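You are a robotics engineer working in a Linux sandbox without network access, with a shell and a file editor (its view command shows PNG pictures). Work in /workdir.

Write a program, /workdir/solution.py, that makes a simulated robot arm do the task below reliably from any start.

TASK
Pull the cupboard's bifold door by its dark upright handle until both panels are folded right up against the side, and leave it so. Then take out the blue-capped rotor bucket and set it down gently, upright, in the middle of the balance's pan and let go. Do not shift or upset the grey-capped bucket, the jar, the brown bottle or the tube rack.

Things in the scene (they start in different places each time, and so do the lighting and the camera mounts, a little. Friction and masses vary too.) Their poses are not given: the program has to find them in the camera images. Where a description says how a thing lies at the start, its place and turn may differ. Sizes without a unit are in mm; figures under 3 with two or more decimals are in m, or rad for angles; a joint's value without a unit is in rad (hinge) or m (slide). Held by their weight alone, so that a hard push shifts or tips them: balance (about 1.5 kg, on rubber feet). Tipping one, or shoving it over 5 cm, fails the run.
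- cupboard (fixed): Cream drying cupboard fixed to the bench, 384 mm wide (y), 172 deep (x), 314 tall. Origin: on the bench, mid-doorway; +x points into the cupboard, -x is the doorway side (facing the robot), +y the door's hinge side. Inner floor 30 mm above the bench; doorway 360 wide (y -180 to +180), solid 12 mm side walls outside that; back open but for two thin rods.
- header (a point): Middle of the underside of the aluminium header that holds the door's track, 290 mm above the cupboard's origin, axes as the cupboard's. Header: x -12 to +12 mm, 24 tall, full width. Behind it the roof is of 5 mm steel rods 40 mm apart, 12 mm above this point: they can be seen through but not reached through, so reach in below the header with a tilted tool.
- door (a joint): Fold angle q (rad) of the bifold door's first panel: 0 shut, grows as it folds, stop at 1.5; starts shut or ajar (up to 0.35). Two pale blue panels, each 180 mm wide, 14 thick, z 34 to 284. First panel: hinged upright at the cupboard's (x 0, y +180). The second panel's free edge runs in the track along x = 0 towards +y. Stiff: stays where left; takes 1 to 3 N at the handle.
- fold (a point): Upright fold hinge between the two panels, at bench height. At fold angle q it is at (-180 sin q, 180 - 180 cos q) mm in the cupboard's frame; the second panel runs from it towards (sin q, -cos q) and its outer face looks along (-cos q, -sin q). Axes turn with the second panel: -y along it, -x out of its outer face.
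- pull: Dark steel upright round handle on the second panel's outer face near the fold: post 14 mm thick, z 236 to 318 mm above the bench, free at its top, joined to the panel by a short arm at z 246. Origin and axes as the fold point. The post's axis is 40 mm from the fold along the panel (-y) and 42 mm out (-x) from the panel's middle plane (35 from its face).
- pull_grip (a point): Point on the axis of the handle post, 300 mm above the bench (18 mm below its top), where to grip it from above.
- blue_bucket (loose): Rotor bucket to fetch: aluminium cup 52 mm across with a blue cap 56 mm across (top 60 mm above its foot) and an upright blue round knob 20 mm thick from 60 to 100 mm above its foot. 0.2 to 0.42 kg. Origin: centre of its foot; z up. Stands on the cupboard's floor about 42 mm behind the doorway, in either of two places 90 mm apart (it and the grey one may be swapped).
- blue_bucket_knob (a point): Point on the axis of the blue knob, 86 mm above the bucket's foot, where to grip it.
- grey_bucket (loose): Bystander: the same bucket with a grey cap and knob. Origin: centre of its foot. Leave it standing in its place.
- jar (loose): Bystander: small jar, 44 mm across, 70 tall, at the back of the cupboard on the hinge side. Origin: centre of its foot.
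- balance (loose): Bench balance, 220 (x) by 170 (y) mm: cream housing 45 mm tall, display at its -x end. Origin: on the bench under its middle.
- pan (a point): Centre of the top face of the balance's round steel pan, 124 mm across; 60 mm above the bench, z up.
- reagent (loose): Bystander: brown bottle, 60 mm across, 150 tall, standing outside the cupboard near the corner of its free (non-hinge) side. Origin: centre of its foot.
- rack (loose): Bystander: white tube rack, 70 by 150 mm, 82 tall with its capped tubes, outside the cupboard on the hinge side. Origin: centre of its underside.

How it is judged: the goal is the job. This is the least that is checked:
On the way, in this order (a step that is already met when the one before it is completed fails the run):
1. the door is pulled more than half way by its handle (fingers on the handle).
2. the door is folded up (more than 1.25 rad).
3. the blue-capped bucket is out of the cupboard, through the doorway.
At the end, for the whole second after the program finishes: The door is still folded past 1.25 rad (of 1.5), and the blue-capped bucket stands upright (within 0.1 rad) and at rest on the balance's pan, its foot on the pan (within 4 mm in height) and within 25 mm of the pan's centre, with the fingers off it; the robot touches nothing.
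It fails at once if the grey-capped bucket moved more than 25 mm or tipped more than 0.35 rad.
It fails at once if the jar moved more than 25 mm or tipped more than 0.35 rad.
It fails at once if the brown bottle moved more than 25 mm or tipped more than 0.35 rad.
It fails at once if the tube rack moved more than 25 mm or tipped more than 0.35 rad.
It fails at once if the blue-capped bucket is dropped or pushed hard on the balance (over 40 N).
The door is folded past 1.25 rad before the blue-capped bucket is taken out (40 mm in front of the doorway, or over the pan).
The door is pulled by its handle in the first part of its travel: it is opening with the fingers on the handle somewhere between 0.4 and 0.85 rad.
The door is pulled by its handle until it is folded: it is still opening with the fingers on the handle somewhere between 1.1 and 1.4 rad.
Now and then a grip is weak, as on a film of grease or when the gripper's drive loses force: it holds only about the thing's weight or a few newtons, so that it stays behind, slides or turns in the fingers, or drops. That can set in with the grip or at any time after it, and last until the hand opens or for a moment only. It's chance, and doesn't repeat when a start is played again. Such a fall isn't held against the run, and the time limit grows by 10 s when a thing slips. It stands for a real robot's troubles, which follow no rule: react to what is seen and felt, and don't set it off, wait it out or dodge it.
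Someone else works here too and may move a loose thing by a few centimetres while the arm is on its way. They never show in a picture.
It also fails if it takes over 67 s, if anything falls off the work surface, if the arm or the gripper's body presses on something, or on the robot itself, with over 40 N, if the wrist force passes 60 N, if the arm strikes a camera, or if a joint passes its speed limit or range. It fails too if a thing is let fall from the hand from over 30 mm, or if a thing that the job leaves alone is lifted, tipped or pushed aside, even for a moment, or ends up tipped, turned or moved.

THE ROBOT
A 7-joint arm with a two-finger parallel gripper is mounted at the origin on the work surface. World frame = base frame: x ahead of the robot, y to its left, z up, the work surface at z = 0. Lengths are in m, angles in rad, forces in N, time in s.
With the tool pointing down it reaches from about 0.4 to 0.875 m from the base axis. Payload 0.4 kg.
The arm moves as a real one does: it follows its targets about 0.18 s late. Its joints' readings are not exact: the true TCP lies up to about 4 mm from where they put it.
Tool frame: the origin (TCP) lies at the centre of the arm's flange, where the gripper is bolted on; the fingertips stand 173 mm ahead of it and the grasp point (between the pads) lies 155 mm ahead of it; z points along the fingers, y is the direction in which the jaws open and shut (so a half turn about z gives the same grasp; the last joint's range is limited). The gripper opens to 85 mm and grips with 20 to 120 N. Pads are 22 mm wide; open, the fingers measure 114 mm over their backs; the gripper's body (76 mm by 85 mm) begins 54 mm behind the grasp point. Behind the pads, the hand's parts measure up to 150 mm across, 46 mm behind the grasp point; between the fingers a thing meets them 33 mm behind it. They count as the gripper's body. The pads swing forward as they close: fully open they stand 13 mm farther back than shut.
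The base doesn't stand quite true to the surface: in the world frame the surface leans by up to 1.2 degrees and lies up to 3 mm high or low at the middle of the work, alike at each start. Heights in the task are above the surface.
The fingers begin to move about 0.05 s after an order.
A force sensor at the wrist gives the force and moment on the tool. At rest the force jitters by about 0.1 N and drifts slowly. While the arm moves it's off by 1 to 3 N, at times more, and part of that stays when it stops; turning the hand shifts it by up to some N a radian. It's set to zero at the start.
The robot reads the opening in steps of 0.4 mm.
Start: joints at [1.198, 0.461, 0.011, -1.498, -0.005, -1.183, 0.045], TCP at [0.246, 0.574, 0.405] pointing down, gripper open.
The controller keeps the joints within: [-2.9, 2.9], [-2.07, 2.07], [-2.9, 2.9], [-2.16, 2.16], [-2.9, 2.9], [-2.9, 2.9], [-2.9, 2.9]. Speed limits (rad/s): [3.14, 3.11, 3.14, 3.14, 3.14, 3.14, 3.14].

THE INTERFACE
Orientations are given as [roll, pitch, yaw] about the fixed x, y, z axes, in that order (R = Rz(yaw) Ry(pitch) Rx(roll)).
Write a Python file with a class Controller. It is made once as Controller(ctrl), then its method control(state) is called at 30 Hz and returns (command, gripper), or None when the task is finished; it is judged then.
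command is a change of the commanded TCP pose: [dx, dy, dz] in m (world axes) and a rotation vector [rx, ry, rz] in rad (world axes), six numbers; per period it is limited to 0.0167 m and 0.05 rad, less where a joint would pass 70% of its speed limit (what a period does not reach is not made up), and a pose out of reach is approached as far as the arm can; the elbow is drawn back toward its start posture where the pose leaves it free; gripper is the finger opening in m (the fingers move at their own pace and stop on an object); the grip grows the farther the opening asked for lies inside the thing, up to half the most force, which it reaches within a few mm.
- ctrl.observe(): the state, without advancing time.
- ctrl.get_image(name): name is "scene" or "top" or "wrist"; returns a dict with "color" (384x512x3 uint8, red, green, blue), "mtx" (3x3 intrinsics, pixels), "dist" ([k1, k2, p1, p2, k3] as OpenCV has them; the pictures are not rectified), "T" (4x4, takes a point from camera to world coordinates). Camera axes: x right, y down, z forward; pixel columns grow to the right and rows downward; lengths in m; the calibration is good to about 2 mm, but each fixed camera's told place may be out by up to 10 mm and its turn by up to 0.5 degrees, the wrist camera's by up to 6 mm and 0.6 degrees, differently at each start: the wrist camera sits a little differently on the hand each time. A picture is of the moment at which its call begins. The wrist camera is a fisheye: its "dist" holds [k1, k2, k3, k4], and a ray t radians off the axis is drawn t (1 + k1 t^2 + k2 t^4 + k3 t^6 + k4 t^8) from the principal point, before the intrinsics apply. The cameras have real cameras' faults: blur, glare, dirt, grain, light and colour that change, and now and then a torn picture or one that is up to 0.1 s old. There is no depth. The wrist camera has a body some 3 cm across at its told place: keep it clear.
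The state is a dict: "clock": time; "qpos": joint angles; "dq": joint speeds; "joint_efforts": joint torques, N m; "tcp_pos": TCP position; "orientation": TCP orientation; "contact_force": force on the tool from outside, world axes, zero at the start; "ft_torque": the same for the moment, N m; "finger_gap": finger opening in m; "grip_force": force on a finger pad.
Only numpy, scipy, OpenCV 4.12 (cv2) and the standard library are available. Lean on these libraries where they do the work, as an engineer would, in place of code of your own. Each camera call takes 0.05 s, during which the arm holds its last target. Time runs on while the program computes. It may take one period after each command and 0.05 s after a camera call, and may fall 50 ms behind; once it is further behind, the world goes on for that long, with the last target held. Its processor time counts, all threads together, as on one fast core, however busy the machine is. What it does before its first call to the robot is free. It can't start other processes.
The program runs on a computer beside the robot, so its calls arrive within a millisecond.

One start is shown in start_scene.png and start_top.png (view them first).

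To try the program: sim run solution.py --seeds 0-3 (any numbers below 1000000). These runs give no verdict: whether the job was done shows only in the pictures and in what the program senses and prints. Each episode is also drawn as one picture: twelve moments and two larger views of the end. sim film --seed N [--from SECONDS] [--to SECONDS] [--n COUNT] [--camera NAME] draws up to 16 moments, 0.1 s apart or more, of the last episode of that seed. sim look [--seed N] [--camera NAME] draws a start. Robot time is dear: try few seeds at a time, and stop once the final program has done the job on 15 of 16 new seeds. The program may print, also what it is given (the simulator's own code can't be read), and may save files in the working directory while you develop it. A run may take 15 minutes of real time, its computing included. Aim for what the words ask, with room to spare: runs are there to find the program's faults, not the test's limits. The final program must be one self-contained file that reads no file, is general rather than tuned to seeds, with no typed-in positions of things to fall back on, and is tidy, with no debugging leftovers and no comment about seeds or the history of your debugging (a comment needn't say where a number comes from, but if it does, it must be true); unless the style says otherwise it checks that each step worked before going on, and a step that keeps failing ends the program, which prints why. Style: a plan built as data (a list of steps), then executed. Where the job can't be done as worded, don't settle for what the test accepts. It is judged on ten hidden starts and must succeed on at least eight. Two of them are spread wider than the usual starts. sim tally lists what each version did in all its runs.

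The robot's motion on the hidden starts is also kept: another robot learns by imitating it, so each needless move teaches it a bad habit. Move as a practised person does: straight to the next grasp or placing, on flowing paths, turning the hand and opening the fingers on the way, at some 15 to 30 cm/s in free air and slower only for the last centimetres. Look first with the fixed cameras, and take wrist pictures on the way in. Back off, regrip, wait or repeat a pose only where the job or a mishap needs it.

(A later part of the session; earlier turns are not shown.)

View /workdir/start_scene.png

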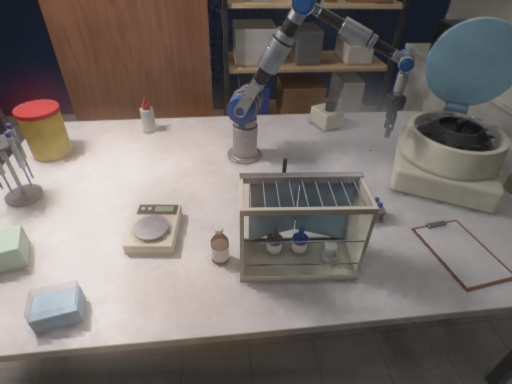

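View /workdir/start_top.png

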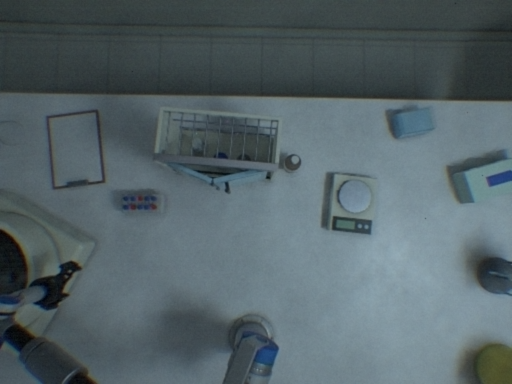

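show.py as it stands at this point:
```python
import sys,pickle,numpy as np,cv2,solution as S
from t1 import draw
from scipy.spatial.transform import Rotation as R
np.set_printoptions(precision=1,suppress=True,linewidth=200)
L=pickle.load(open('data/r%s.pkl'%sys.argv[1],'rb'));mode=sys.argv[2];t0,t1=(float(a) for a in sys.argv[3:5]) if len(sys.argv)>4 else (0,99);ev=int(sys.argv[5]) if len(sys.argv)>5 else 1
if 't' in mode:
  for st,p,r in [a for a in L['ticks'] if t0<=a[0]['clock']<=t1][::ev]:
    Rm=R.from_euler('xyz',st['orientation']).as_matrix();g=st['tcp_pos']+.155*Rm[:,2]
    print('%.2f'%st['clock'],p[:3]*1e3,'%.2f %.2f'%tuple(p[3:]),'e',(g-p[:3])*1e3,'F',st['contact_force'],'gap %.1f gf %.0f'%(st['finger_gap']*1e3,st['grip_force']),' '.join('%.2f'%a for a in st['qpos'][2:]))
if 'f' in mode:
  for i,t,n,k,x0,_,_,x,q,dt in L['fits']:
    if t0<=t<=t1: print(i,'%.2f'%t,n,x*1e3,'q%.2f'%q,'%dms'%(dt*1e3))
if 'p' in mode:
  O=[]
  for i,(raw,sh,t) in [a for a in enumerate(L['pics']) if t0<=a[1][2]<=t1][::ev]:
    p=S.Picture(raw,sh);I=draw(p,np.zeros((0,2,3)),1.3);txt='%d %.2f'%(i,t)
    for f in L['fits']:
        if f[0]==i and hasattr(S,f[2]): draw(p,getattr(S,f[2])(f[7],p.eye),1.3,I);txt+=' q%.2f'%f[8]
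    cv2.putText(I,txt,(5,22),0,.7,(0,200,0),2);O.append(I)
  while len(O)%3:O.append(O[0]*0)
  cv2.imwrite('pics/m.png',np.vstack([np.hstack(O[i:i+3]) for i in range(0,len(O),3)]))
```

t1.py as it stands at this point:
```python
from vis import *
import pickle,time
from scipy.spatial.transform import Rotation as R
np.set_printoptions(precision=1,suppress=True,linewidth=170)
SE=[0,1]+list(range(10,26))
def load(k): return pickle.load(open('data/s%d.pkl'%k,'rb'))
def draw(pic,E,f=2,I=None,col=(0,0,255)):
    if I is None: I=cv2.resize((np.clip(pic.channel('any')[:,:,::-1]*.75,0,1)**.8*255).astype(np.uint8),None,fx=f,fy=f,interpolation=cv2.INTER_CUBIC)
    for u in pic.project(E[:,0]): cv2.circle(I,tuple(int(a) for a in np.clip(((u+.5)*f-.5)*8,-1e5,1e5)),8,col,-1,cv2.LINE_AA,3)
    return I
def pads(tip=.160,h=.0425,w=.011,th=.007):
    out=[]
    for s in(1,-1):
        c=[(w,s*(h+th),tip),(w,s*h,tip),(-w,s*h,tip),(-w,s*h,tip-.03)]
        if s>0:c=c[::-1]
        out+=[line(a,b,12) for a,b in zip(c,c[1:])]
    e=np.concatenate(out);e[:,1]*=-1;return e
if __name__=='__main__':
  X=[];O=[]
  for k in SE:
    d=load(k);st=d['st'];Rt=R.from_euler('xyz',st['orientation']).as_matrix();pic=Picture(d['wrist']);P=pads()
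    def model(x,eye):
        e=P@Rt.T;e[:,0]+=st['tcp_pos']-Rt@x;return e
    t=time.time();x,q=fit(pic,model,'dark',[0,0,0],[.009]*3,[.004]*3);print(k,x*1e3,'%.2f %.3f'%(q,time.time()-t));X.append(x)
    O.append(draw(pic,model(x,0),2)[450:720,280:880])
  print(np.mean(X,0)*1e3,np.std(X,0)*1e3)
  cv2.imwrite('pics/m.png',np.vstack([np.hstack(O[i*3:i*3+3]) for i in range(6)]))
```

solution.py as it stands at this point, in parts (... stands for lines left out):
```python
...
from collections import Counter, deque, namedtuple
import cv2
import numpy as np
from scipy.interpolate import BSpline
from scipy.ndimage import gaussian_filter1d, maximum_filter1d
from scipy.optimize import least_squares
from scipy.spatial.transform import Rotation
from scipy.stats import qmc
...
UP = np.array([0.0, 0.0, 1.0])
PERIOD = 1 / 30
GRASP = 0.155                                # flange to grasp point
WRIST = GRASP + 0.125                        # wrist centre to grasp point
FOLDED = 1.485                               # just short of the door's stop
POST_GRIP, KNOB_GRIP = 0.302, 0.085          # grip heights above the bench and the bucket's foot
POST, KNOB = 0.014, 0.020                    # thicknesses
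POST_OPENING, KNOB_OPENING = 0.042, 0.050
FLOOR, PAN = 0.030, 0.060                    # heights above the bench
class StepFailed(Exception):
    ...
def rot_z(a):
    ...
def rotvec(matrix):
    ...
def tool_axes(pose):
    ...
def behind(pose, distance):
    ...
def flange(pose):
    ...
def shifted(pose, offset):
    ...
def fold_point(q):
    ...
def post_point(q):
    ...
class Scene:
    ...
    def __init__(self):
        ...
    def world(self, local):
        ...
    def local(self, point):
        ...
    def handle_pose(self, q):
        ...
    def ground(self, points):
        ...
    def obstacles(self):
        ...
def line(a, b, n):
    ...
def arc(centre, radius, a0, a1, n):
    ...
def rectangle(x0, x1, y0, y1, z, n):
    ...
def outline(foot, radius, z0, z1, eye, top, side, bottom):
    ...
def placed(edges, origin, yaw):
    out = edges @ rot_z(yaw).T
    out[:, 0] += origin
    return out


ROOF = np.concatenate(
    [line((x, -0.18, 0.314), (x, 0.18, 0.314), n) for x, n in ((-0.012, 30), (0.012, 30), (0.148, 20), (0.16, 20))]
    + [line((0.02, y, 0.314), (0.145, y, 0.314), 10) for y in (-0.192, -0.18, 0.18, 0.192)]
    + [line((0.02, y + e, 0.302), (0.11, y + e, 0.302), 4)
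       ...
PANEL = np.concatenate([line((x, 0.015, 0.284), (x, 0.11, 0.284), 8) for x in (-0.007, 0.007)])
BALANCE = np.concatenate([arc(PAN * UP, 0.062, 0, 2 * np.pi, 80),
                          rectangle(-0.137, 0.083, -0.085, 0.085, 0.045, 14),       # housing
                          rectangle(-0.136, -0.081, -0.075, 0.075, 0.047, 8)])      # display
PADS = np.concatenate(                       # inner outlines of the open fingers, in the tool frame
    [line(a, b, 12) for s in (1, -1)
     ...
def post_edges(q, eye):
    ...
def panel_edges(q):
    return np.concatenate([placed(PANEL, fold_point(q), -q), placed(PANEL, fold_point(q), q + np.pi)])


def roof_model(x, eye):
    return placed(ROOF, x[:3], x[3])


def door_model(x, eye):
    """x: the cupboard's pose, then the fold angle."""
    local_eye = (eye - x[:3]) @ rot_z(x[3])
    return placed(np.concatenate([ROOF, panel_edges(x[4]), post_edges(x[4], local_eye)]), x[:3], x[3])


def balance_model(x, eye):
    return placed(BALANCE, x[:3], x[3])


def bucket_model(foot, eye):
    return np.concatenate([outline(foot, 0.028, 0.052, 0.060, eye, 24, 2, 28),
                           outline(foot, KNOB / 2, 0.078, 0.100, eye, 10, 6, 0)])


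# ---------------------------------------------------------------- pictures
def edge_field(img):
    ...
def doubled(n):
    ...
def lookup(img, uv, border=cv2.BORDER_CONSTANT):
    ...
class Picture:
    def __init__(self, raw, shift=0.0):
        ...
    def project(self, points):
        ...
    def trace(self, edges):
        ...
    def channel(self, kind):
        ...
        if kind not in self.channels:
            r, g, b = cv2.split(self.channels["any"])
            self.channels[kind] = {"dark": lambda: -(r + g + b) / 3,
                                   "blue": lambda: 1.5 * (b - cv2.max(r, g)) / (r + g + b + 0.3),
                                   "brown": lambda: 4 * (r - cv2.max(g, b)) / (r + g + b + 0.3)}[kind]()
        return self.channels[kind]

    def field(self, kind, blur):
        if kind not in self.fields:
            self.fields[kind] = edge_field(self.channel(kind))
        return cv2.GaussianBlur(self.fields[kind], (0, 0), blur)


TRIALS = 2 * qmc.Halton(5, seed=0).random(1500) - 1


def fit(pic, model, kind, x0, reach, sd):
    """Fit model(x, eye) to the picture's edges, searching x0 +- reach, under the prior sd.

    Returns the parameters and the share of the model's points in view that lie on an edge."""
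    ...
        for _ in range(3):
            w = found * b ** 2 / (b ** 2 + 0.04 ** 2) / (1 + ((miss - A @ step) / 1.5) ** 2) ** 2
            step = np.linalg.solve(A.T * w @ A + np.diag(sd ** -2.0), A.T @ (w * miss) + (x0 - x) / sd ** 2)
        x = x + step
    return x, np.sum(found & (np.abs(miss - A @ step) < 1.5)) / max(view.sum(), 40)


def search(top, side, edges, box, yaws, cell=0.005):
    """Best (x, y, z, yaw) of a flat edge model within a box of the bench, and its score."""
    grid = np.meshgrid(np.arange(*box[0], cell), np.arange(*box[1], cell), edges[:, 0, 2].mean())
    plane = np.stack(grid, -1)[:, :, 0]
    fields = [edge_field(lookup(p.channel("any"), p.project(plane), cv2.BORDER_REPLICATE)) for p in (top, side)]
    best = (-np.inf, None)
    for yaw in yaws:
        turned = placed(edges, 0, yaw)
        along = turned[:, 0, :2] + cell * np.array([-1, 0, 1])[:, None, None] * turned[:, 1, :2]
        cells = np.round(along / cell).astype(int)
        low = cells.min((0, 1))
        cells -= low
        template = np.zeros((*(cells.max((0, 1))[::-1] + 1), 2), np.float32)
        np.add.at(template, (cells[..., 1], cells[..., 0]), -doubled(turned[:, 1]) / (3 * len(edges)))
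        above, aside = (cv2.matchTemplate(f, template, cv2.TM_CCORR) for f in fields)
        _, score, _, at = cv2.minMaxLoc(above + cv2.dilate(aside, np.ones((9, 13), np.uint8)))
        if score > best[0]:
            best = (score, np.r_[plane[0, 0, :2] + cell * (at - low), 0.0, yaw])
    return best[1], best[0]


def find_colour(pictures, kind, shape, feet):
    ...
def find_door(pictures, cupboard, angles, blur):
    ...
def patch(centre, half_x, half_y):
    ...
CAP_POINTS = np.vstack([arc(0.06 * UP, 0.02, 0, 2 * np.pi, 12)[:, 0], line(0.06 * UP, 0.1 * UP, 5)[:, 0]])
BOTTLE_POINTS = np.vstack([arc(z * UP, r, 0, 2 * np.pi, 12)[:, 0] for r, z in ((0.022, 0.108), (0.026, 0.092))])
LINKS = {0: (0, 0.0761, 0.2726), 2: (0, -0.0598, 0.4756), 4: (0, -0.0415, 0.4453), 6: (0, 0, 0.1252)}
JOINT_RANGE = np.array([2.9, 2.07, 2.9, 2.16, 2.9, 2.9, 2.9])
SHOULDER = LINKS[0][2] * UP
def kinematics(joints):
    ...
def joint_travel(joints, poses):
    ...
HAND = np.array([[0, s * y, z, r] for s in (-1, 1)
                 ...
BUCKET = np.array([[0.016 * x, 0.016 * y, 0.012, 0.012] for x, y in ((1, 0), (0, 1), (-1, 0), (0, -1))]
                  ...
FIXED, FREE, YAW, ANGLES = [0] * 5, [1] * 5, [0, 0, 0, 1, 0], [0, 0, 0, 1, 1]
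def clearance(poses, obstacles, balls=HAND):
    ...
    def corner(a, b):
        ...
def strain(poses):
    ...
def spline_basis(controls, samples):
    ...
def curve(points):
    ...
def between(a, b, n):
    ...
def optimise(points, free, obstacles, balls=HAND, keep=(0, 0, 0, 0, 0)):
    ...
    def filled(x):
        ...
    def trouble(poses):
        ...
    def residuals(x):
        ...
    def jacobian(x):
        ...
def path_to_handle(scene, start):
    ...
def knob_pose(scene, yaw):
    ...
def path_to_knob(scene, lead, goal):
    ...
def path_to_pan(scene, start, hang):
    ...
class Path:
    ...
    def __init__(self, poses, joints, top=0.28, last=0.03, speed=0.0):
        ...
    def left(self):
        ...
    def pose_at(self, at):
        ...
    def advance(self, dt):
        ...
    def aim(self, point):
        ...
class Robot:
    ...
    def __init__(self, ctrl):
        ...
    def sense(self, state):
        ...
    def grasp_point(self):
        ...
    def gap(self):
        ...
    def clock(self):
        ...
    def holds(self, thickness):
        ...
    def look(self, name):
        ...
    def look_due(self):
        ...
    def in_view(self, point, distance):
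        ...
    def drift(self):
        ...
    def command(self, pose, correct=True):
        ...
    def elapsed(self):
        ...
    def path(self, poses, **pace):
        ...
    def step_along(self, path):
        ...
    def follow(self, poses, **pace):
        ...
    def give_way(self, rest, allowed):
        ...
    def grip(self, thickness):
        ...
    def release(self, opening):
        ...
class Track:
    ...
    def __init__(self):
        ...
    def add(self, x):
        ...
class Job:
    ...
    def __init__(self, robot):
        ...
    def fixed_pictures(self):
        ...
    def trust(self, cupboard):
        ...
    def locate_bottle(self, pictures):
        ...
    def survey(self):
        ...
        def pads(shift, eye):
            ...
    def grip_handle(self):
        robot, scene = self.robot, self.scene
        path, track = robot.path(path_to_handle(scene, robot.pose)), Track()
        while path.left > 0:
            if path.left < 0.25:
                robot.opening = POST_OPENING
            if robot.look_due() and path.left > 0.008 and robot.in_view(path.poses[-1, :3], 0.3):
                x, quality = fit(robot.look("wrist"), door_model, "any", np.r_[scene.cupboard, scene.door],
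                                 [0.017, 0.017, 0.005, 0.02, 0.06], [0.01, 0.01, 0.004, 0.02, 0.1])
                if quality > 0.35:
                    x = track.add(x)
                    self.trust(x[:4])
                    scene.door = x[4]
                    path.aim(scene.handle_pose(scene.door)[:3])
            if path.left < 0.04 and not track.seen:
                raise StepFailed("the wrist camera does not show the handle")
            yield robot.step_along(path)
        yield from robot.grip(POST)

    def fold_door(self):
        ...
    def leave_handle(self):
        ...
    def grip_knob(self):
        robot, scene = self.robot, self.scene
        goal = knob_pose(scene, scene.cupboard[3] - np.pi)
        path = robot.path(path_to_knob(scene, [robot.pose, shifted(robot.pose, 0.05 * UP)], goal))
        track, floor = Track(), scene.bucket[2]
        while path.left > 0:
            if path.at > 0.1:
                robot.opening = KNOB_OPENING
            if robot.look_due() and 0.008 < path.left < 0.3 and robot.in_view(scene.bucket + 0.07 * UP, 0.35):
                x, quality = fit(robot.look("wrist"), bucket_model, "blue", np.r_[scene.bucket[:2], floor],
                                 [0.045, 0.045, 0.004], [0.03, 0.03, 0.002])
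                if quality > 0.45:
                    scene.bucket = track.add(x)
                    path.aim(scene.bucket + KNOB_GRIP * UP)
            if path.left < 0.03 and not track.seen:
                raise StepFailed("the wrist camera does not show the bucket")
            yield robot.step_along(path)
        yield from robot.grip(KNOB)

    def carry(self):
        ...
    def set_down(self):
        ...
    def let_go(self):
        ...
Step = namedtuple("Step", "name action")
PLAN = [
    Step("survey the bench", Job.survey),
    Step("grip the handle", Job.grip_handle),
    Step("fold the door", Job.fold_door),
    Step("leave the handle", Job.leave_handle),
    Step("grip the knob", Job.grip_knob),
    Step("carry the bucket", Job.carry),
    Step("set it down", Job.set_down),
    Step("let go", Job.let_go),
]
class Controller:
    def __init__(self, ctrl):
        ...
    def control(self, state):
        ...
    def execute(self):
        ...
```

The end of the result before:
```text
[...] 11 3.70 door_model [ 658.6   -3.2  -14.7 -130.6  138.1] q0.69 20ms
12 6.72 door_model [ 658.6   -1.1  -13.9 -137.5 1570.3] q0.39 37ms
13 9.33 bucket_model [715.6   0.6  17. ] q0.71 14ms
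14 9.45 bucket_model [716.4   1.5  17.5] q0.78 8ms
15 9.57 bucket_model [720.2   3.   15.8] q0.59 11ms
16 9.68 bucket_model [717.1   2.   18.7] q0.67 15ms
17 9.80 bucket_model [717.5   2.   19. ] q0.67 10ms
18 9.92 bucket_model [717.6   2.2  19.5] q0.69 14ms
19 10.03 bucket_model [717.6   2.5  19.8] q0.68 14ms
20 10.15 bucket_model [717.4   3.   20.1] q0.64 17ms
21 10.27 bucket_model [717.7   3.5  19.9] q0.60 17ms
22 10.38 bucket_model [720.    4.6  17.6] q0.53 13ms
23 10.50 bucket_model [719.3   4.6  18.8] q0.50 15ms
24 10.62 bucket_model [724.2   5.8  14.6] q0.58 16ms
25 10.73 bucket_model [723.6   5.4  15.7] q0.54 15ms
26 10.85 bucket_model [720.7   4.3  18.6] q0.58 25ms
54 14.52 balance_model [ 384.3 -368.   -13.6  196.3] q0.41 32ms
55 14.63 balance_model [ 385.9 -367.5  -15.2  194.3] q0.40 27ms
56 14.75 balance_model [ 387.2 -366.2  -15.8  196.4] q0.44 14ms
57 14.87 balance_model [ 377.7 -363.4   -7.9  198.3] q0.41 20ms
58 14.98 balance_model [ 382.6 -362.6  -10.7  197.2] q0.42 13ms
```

```bash
cd /workdir; python3 show.py 12 p 2.7 7; cp pics/m.png pics/m1.png;  python3 show.py 12 p 9.3 20 3
```

View /workdir/pics/m1.png

View /workdir/pics/m.png

View /workdir/pics/film_21_12.png

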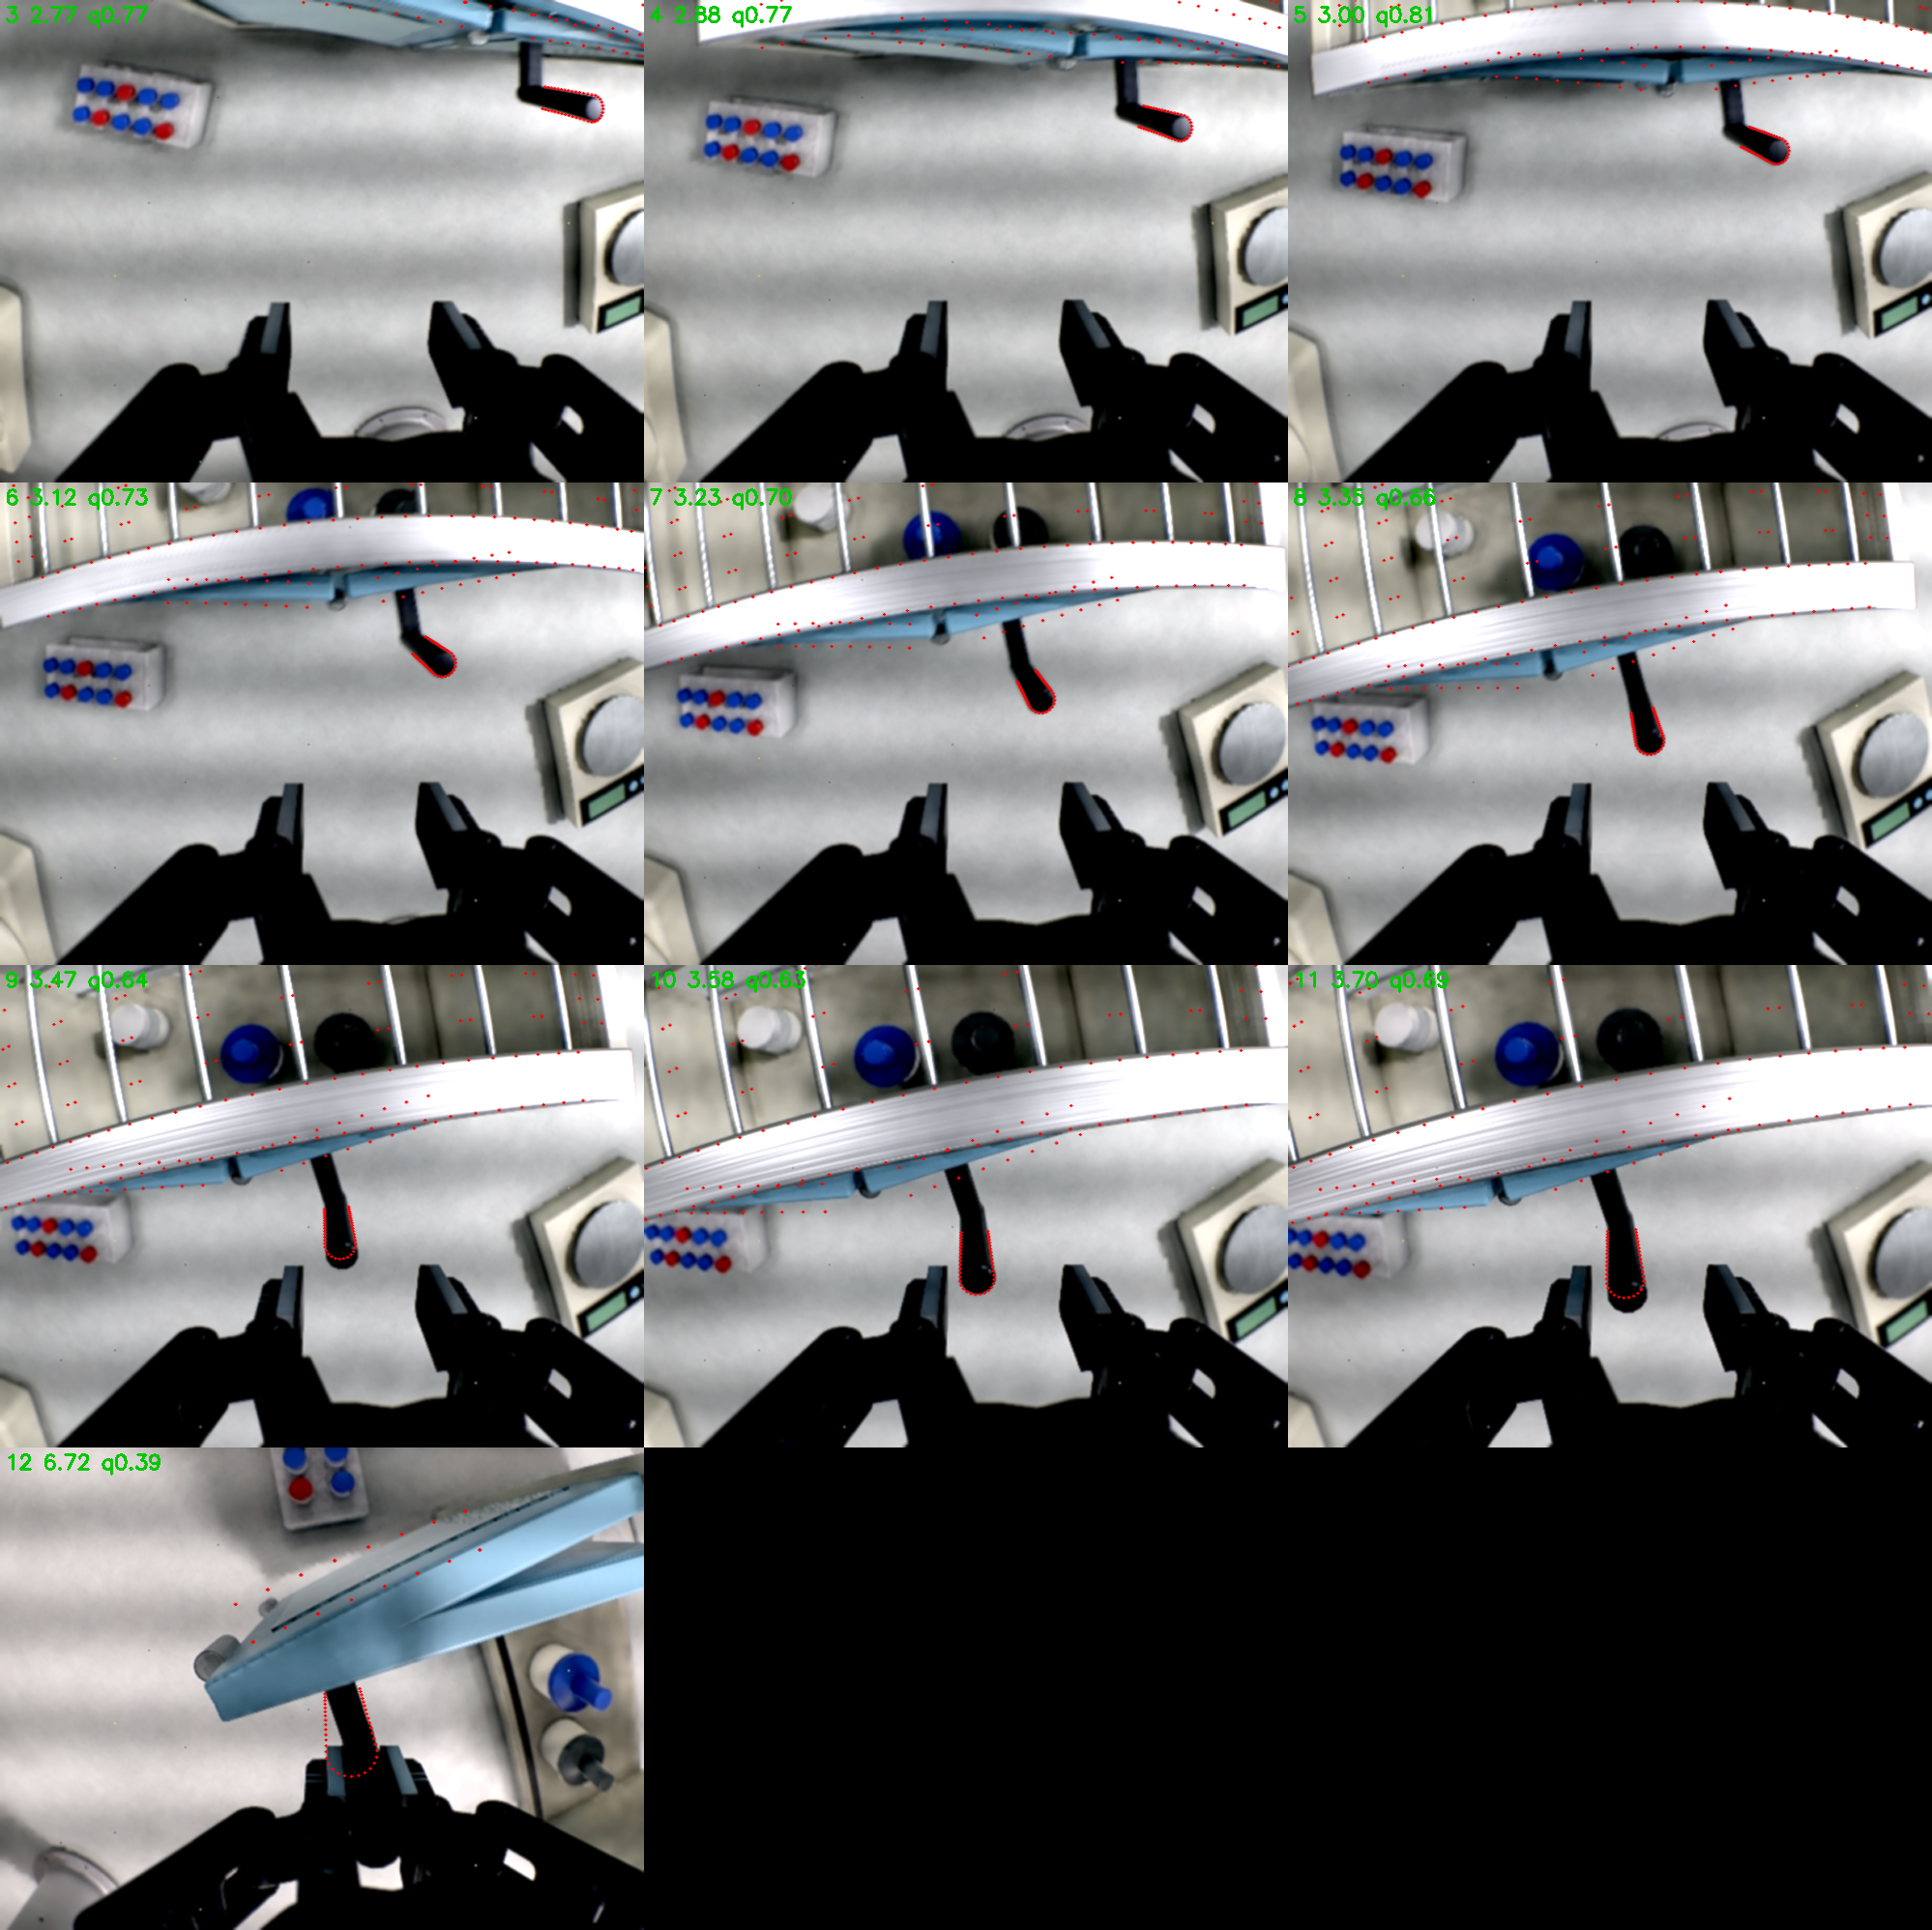

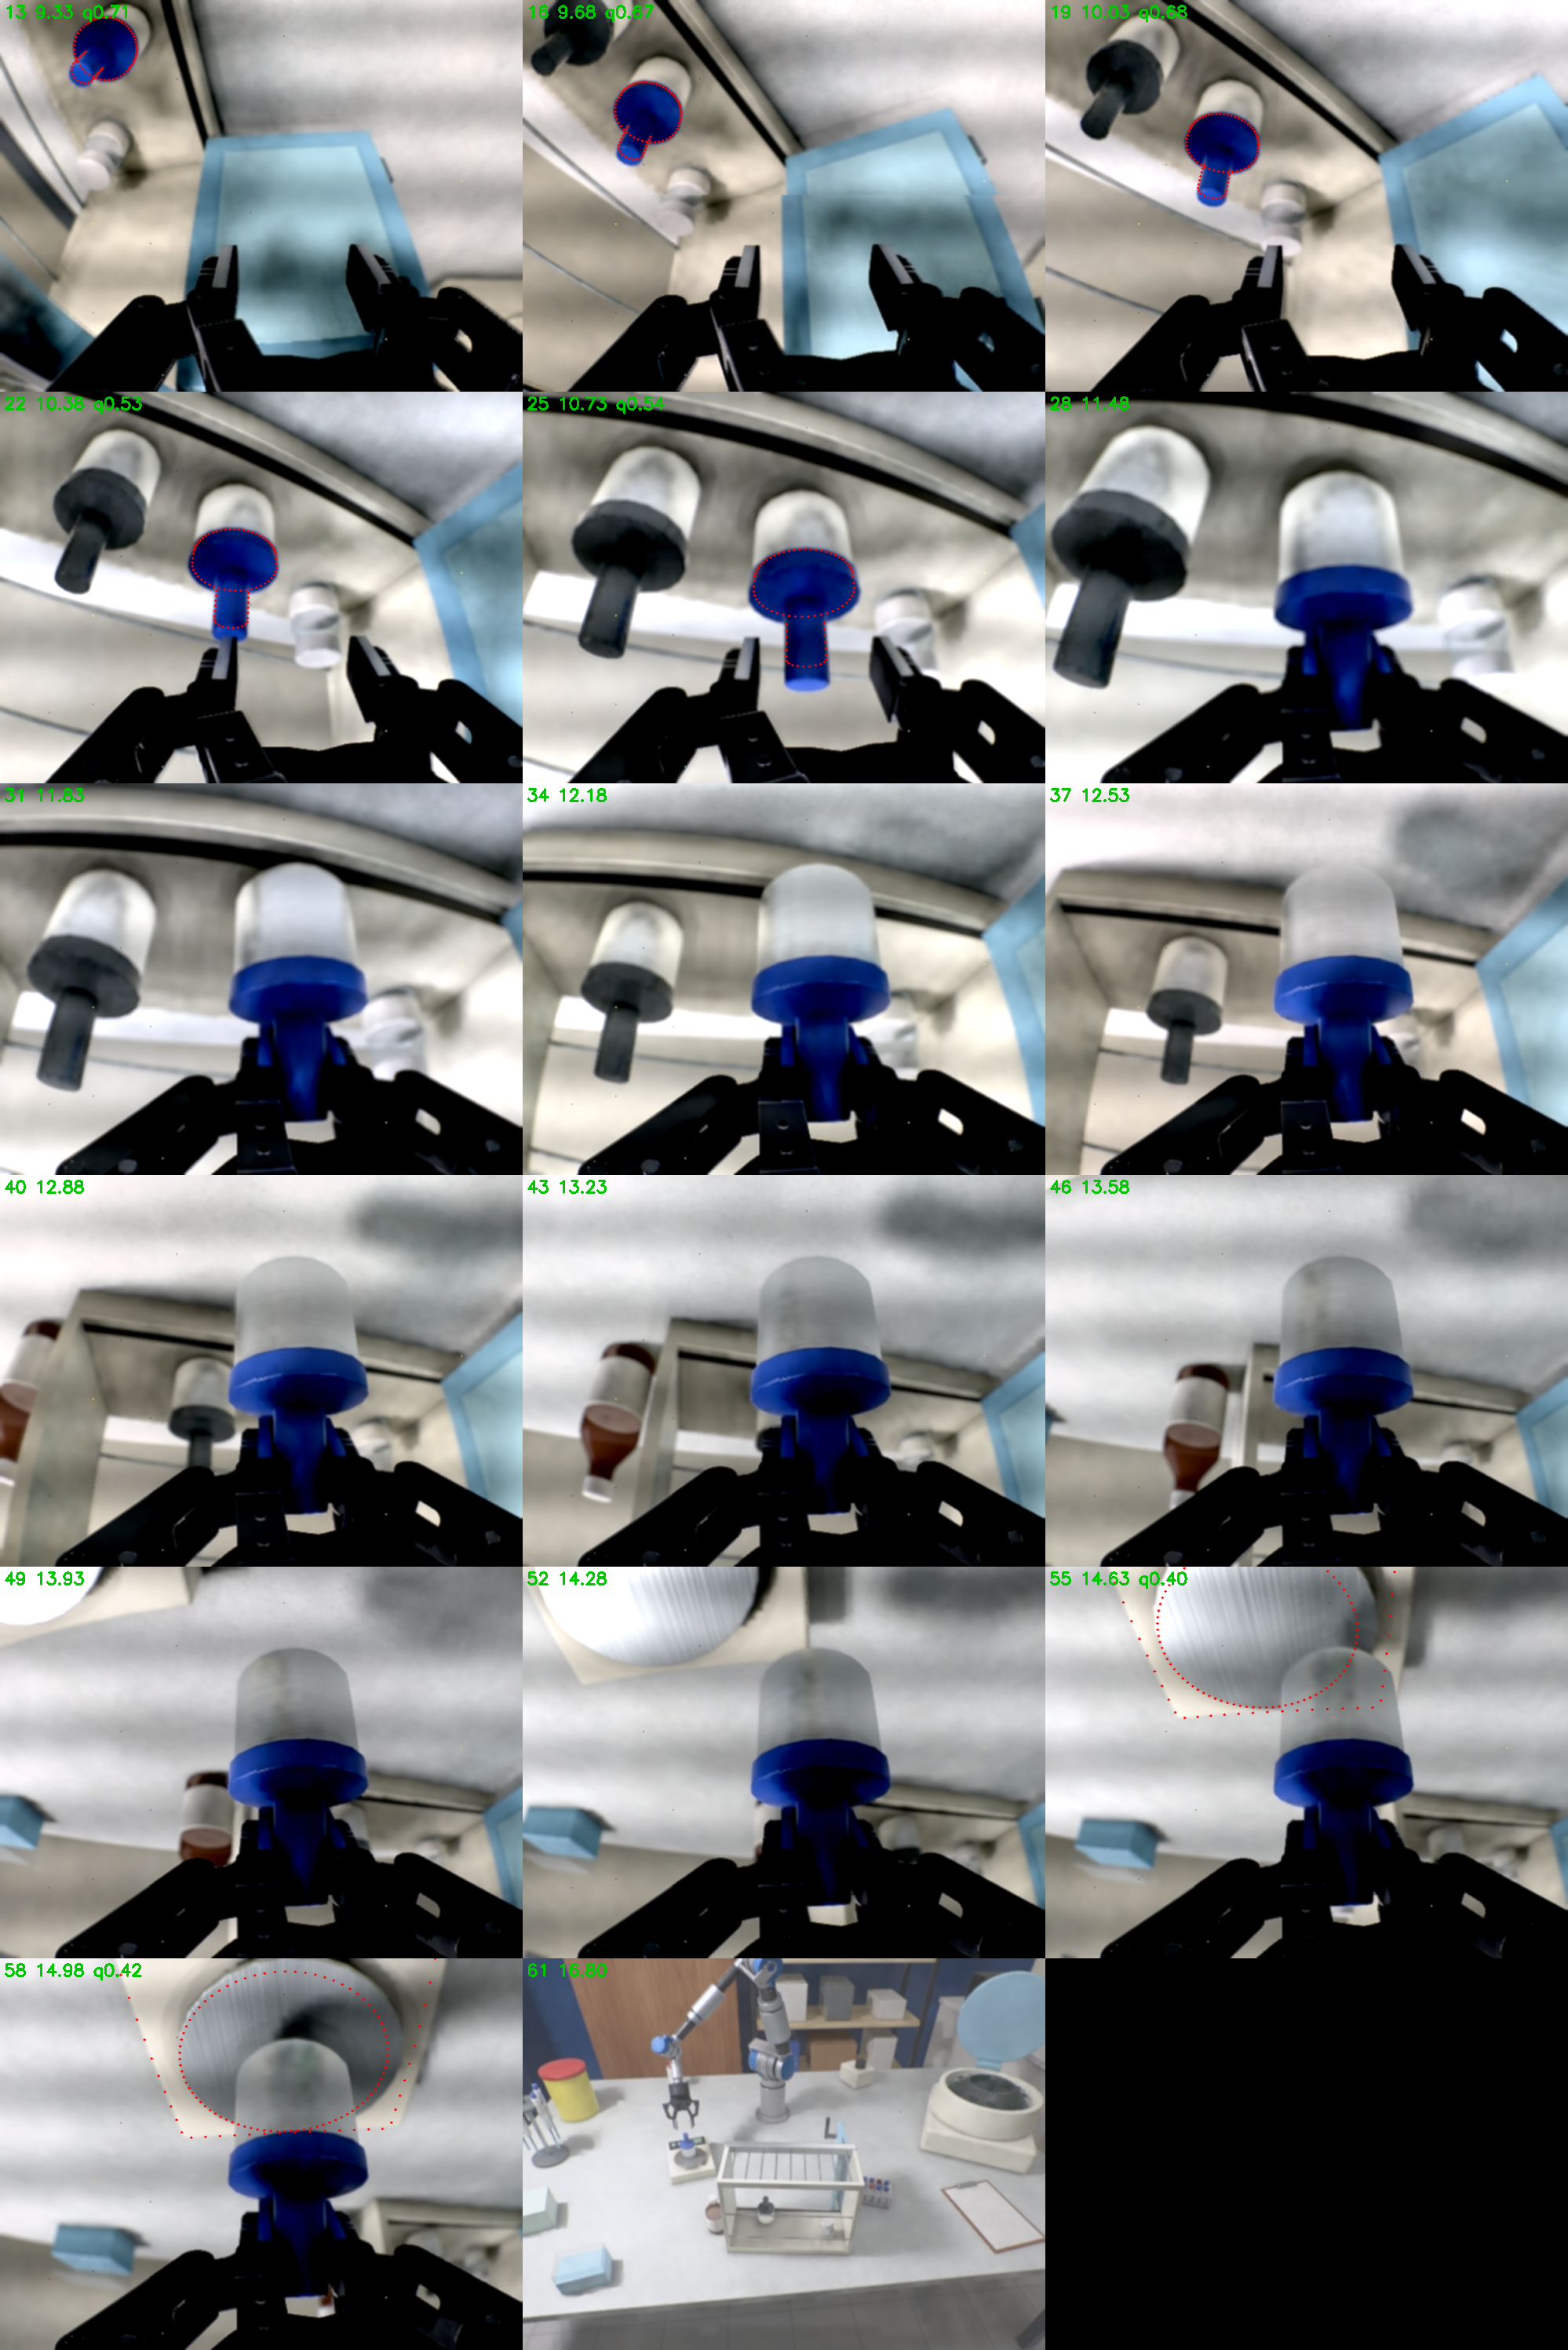

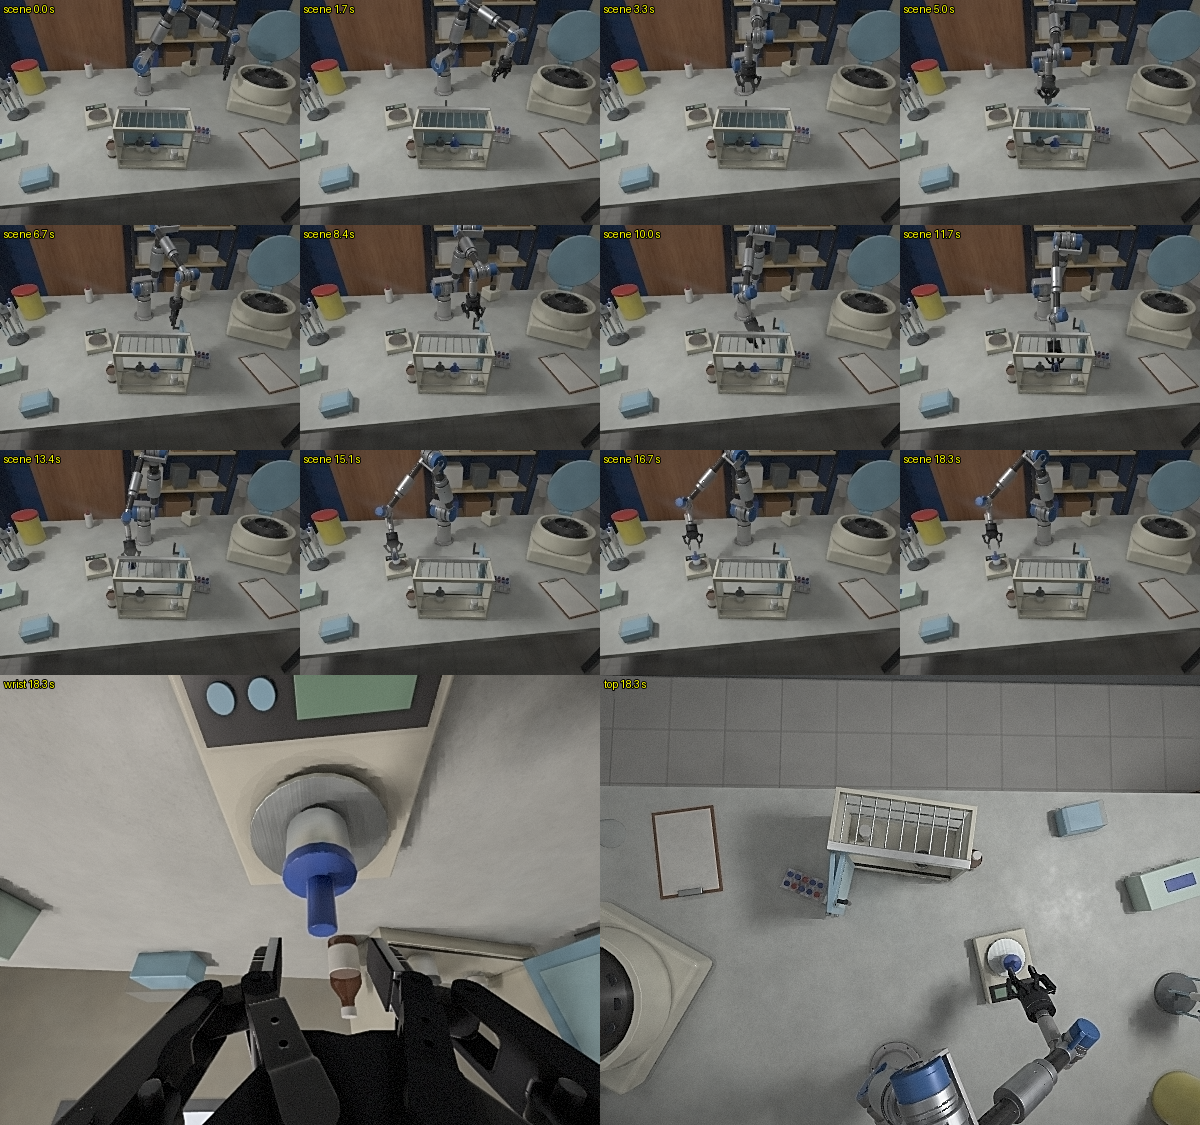

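```bash
cd /workdir; python3 - <<'E'
s=open('solution.py').read()
a=s.index('TRIALS = 2');b=s.index('def search(')
s=s[:a]+'''TRIALS = 2 * qmc.Halton(5, seed=0).random(1600) - 1


def fit(pic, model, kind, x0, reach, sd):
    """Fit model(x, eye) to the picture's edges, searching x0 +- reach, under the prior sd.

    Returns the parameters and how well the model's points in view agree with edges, up to 1."""
    x0, reach, sd = (np.array(a, float) for a in (x0, reach, sd))
    facing = doubled if kind == "any" else np.asarray
    best = x0[None]
    for share, count, kept in ((1.0, 1600, 12), (0.35, 840, 5), (0.12, 400, 1)):
        x = best[0]
        uv, n = pic.trace(model(x, pic.eye))
        if share > 0.2:
            moved = np.array([model(x + d, pic.eye)[:, 0] for d in 1e-4 * np.eye(len(x))])
            J = (pic.project(moved) - uv) / 1e-4
        view = ((uv > -10) & (uv < pic.size + 10)).all(1)
        if view.sum() < 20:
            return x0, 0.0
        trials = TRIALS[:count, :len(x)] * reach * share + np.resize(best, (count, len(x)))
        shifts = ((trials - x) @ J[:, view].reshape(len(x), -1)).reshape(count, -1, 2)
        blur = np.clip(0.12 * share * np.median(np.abs(J[:, view].T) @ reach), 0.6, 4.0)
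        seen = lookup(pic.field(kind, blur), uv[view] + shifts)
        best = trials[np.argsort(-seen.reshape(count, -1) @ facing(n)[view].ravel())[:kept]]
    x = best[0]
    for span in (4.0, 3.0, 2.0, 2.0):
        uv, n = pic.trace(model(x, pic.eye))
        s = np.arange(-span - 1, span + 1.1, 0.5)
        across = lookup(pic.channel(kind), uv[:, None] + s[:, None] * n[:, None], cv2.BORDER_REPLICATE)
        drop = across[:, :-2] - across[:, 2:]
        drop = np.sqrt((drop ** 2).mean(2)) if kind == "any" else drop
        k = np.argmax(drop[:, 1:-1], 1) + 1
        a, b, c = (drop[np.arange(len(k)), k + d] for d in (-1, 0, 1))
        miss = s[k + 1] + 0.25 * np.clip((c - a) / (2 * b - a - c + 1e-9), -1, 1)
        agree = (lookup(pic.field(kind), (uv + miss[:, None] * n)[None])[0] * facing(n)).sum(1).clip(0)
        view = ((uv > 3) & (uv < pic.size - 4)).all(1)
        agree *= view & (b >= np.maximum(a, c))
        A, step = np.einsum("kij,ij->ik", J, n), np.zeros(len(x))
        for _ in range(3):
            w = agree / (1 + ((miss - A @ step) / span) ** 2) ** 2
            step = np.linalg.solve(A.T * w @ A + np.diag(sd ** -2.0), A.T @ (w * miss) + (x0 - x) / sd ** 2)
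        x = x + step
    return x, w.sum() / max(view.sum(), 40)


'''+s[b:]
s=s.replace("def field(self, kind, blur):","def field(self, kind, blur=0):").replace("return cv2.GaussianBlur(self.fields[kind], (0, 0), blur)","return cv2.GaussianBlur(self.fields[kind], (0, 0), blur) if blur else self.fields[kind]")
s=s.replace("line((0.02, y + e, 0.302), (0.11, y + e, 0.302), 4)","line((0.015, y + e, 0.302), (0.09, y + e, 0.302), 6)")
open('solution.py','w').write(s)
E
cat > t6.py <<'E'
import sys,pickle,numpy as np,cv2,solution as S,time
from t1 import draw
np.set_printoptions(precision=1,suppress=True,linewidth=200)
L=pickle.load(open('data/r12.pkl','rb'));rng=np.random.default_rng(0)
F=[f for f in L['fits'] if f[2]=='door_model'];x0=F[0][4];print(x0*1e3);O=[]
for f in F[:-1]:
    p=S.Picture(*L['pics'][f[0]][:2]);out=[]
    for k in range(4):
        t=time.time();x,q=S.fit(p,S.door_model,'any',x0+(k>0)*rng.uniform(-1,1,5)*[.008,.008,.003,.01,.03],[0.017, 0.017, 0.005, 0.02, 0.05], [0.01, 0.01, 0.003, 0.02, 0.1]);out+=[x*1e3,'%.2f'%q]
        if k==0:O.append(draw(p,S.door_model(x,p.eye),1.3))
    print(f[0],*out,'%.0fms'%(1e3*(time.time()-t)))
cv2.imwrite('pics/m.png',np.vstack([np.hstack(O[i:i+3]) for i in (3,6)]))
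for lo in(.046,.048,.05,.052):
  def bm(foot,eye): return np.concatenate([S.outline(foot, 0.028, lo, 0.060, eye, 24, 2, 28),S.outline(foot, .01, 0.078, 0.100, eye, 10, 6, 0)])
  print(lo)
  for f in [f for f in L['fits'] if f[2]=='bucket_model'][::2]:
    p=S.Picture(*L['pics'][f[0]][:2]);x,q=S.fit(p,bm,'blue',[.71,0,.03],[.045,.045,.005],[.03,.03,.004]);print('  ',f[0],x*1e3,'%.2f'%q,end='')
  print()
E
python3 t6.py
```

View /workdir/pics/m.png

```text
[ 662.5    1.5   -0.  -132.9  120. ]
3 [ 650.1  -11.2   -6.5 -123.1   55.8] 0.62 [662.5  -8.8  -5.9 -98.4 153.2] 0.68 [ 656.3   -8.    -4.  -109.   102.1] 0.65 [ 651.2  -10.5   -6.  -118.4   65. ] 0.64 14ms
4 [ 658.7   -7.4   -2.4 -138.3  113.5] 0.60 [ 658.6   -5.8    0.4 -137.2  109.4] 0.60 [ 660.1   -7.8   -4.6 -123.3  130.6] 0.58 [ 658.4   -5.6    1.1 -139.9  106.3] 0.62 14ms
5 [ 660.    -5.     2.2 -139.4  113.9] 0.65 [ 660.    -5.     2.3 -139.4  113.6] 0.66 [ 660.    -5.1    2.2 -139.7  113.6] 0.66 [ 660.    -5.1    2.2 -140.1  113.4] 0.64 20ms
6 [ 660.6   -5.2    1.5 -140.9  119.1] 0.50 [ 660.3   -4.9    1.5 -137.8  117.2] 0.51 [ 660.4   -5.1    1.4 -138.3  118. ] 0.51 [ 660.4   -5.     1.5 -138.5  117.6] 0.51 19ms
7 [ 659.5   -4.6    5.7 -135.   105.4] 0.48 [ 659.4   -4.6    6.7 -135.4  102.1] 0.52 [ 659.8   -4.5    2.  -134.6  114.1] 0.50 [ 659.5   -4.7    4.6 -135.3  107.5] 0.47 23ms
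8 [ 660.8   -4.7    0.9 -142.6  123.4] 0.52 [ 661.    -4.5    5.2 -141.7  115.5] 0.48 [ 660.9   -4.8    3.7 -143.7  117.5] 0.48 [ 659.3   -4.4    3.4 -134.1  107.2] 0.50 22ms
9 [ 659.    -4.2    0.4 -134.8  115.9] 0.54 [ 659.    -4.2    1.  -134.8  114.1] 0.54 [ 659.    -4.7    1.2 -136.5   65.4] 0.40 [ 660.7   -4.7    2.2 -141.   122.5] 0.51 18ms
10 [ 659.    -4.1    1.7 -133.3  113.3] 0.52 [ 659.    -4.4    0.5 -137.   115.6] 0.53 [ 658.8   -4.3    2.2 -134.3  110.5] 0.52 [ 658.    -3.4    3.4 -118.4  106.2] 0.49 21ms
11 [ 659.    -4.5    0.6 -136.3  117.1] 0.55 [ 658.9   -4.8    1.5 -138.6  114.2] 0.54 [ 659.    -4.7    1.2 -138.   115.3] 0.55 [ 658.5   -4.5    3.5 -134.   106.9] 0.53 18ms
0.046
   13 [717.5   1.5  18.1] 0.63   15 [719.8   3.   18.8] 0.59   17 [724.7   4.4  14.6] 0.60   19 [718.3   3.2  24.7] 0.52   21 [726.5   5.9  16. ] 0.64   23 [713.    1.8  31.2] 0.42   25 [722.8   5.1  22.2] 0.58
0.048
   13 [716.1   1.   19.2] 0.62   15 [719.9   2.8  16.6] 0.63   17 [721.9   3.5  16.4] 0.62   19 [723.2   4.4  16.5] 0.64   21 [722.6   4.7  18.3] 0.63   23 [720.8   4.5  21.3] 0.62   25 [718.9   4.2  23.8] 0.63
0.05
   13 [715.1   0.6  19.6] 0.63   15 [717.3   2.   18.9] 0.62   17 [718.9   2.4  18.7] 0.62   19 [719.5   3.1  19.2] 0.63   21 [718.4   3.4  21. ] 0.62   23 [716.9   3.3  23.3] 0.63   25 [715.1   3.1  25.3] 0.66
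0.052
   13 [713.9   0.1  20.3] 0.62   15 [715.2   1.3  20.6] 0.58   17 [715.7   1.4  21.2] 0.59   19 [716.    2.   21.5] 0.59   21 [714.8   2.1  23.1] 0.58   23 [713.2   2.   25.1] 0.56   25 [711.8   2.3  26.5] 0.59
```

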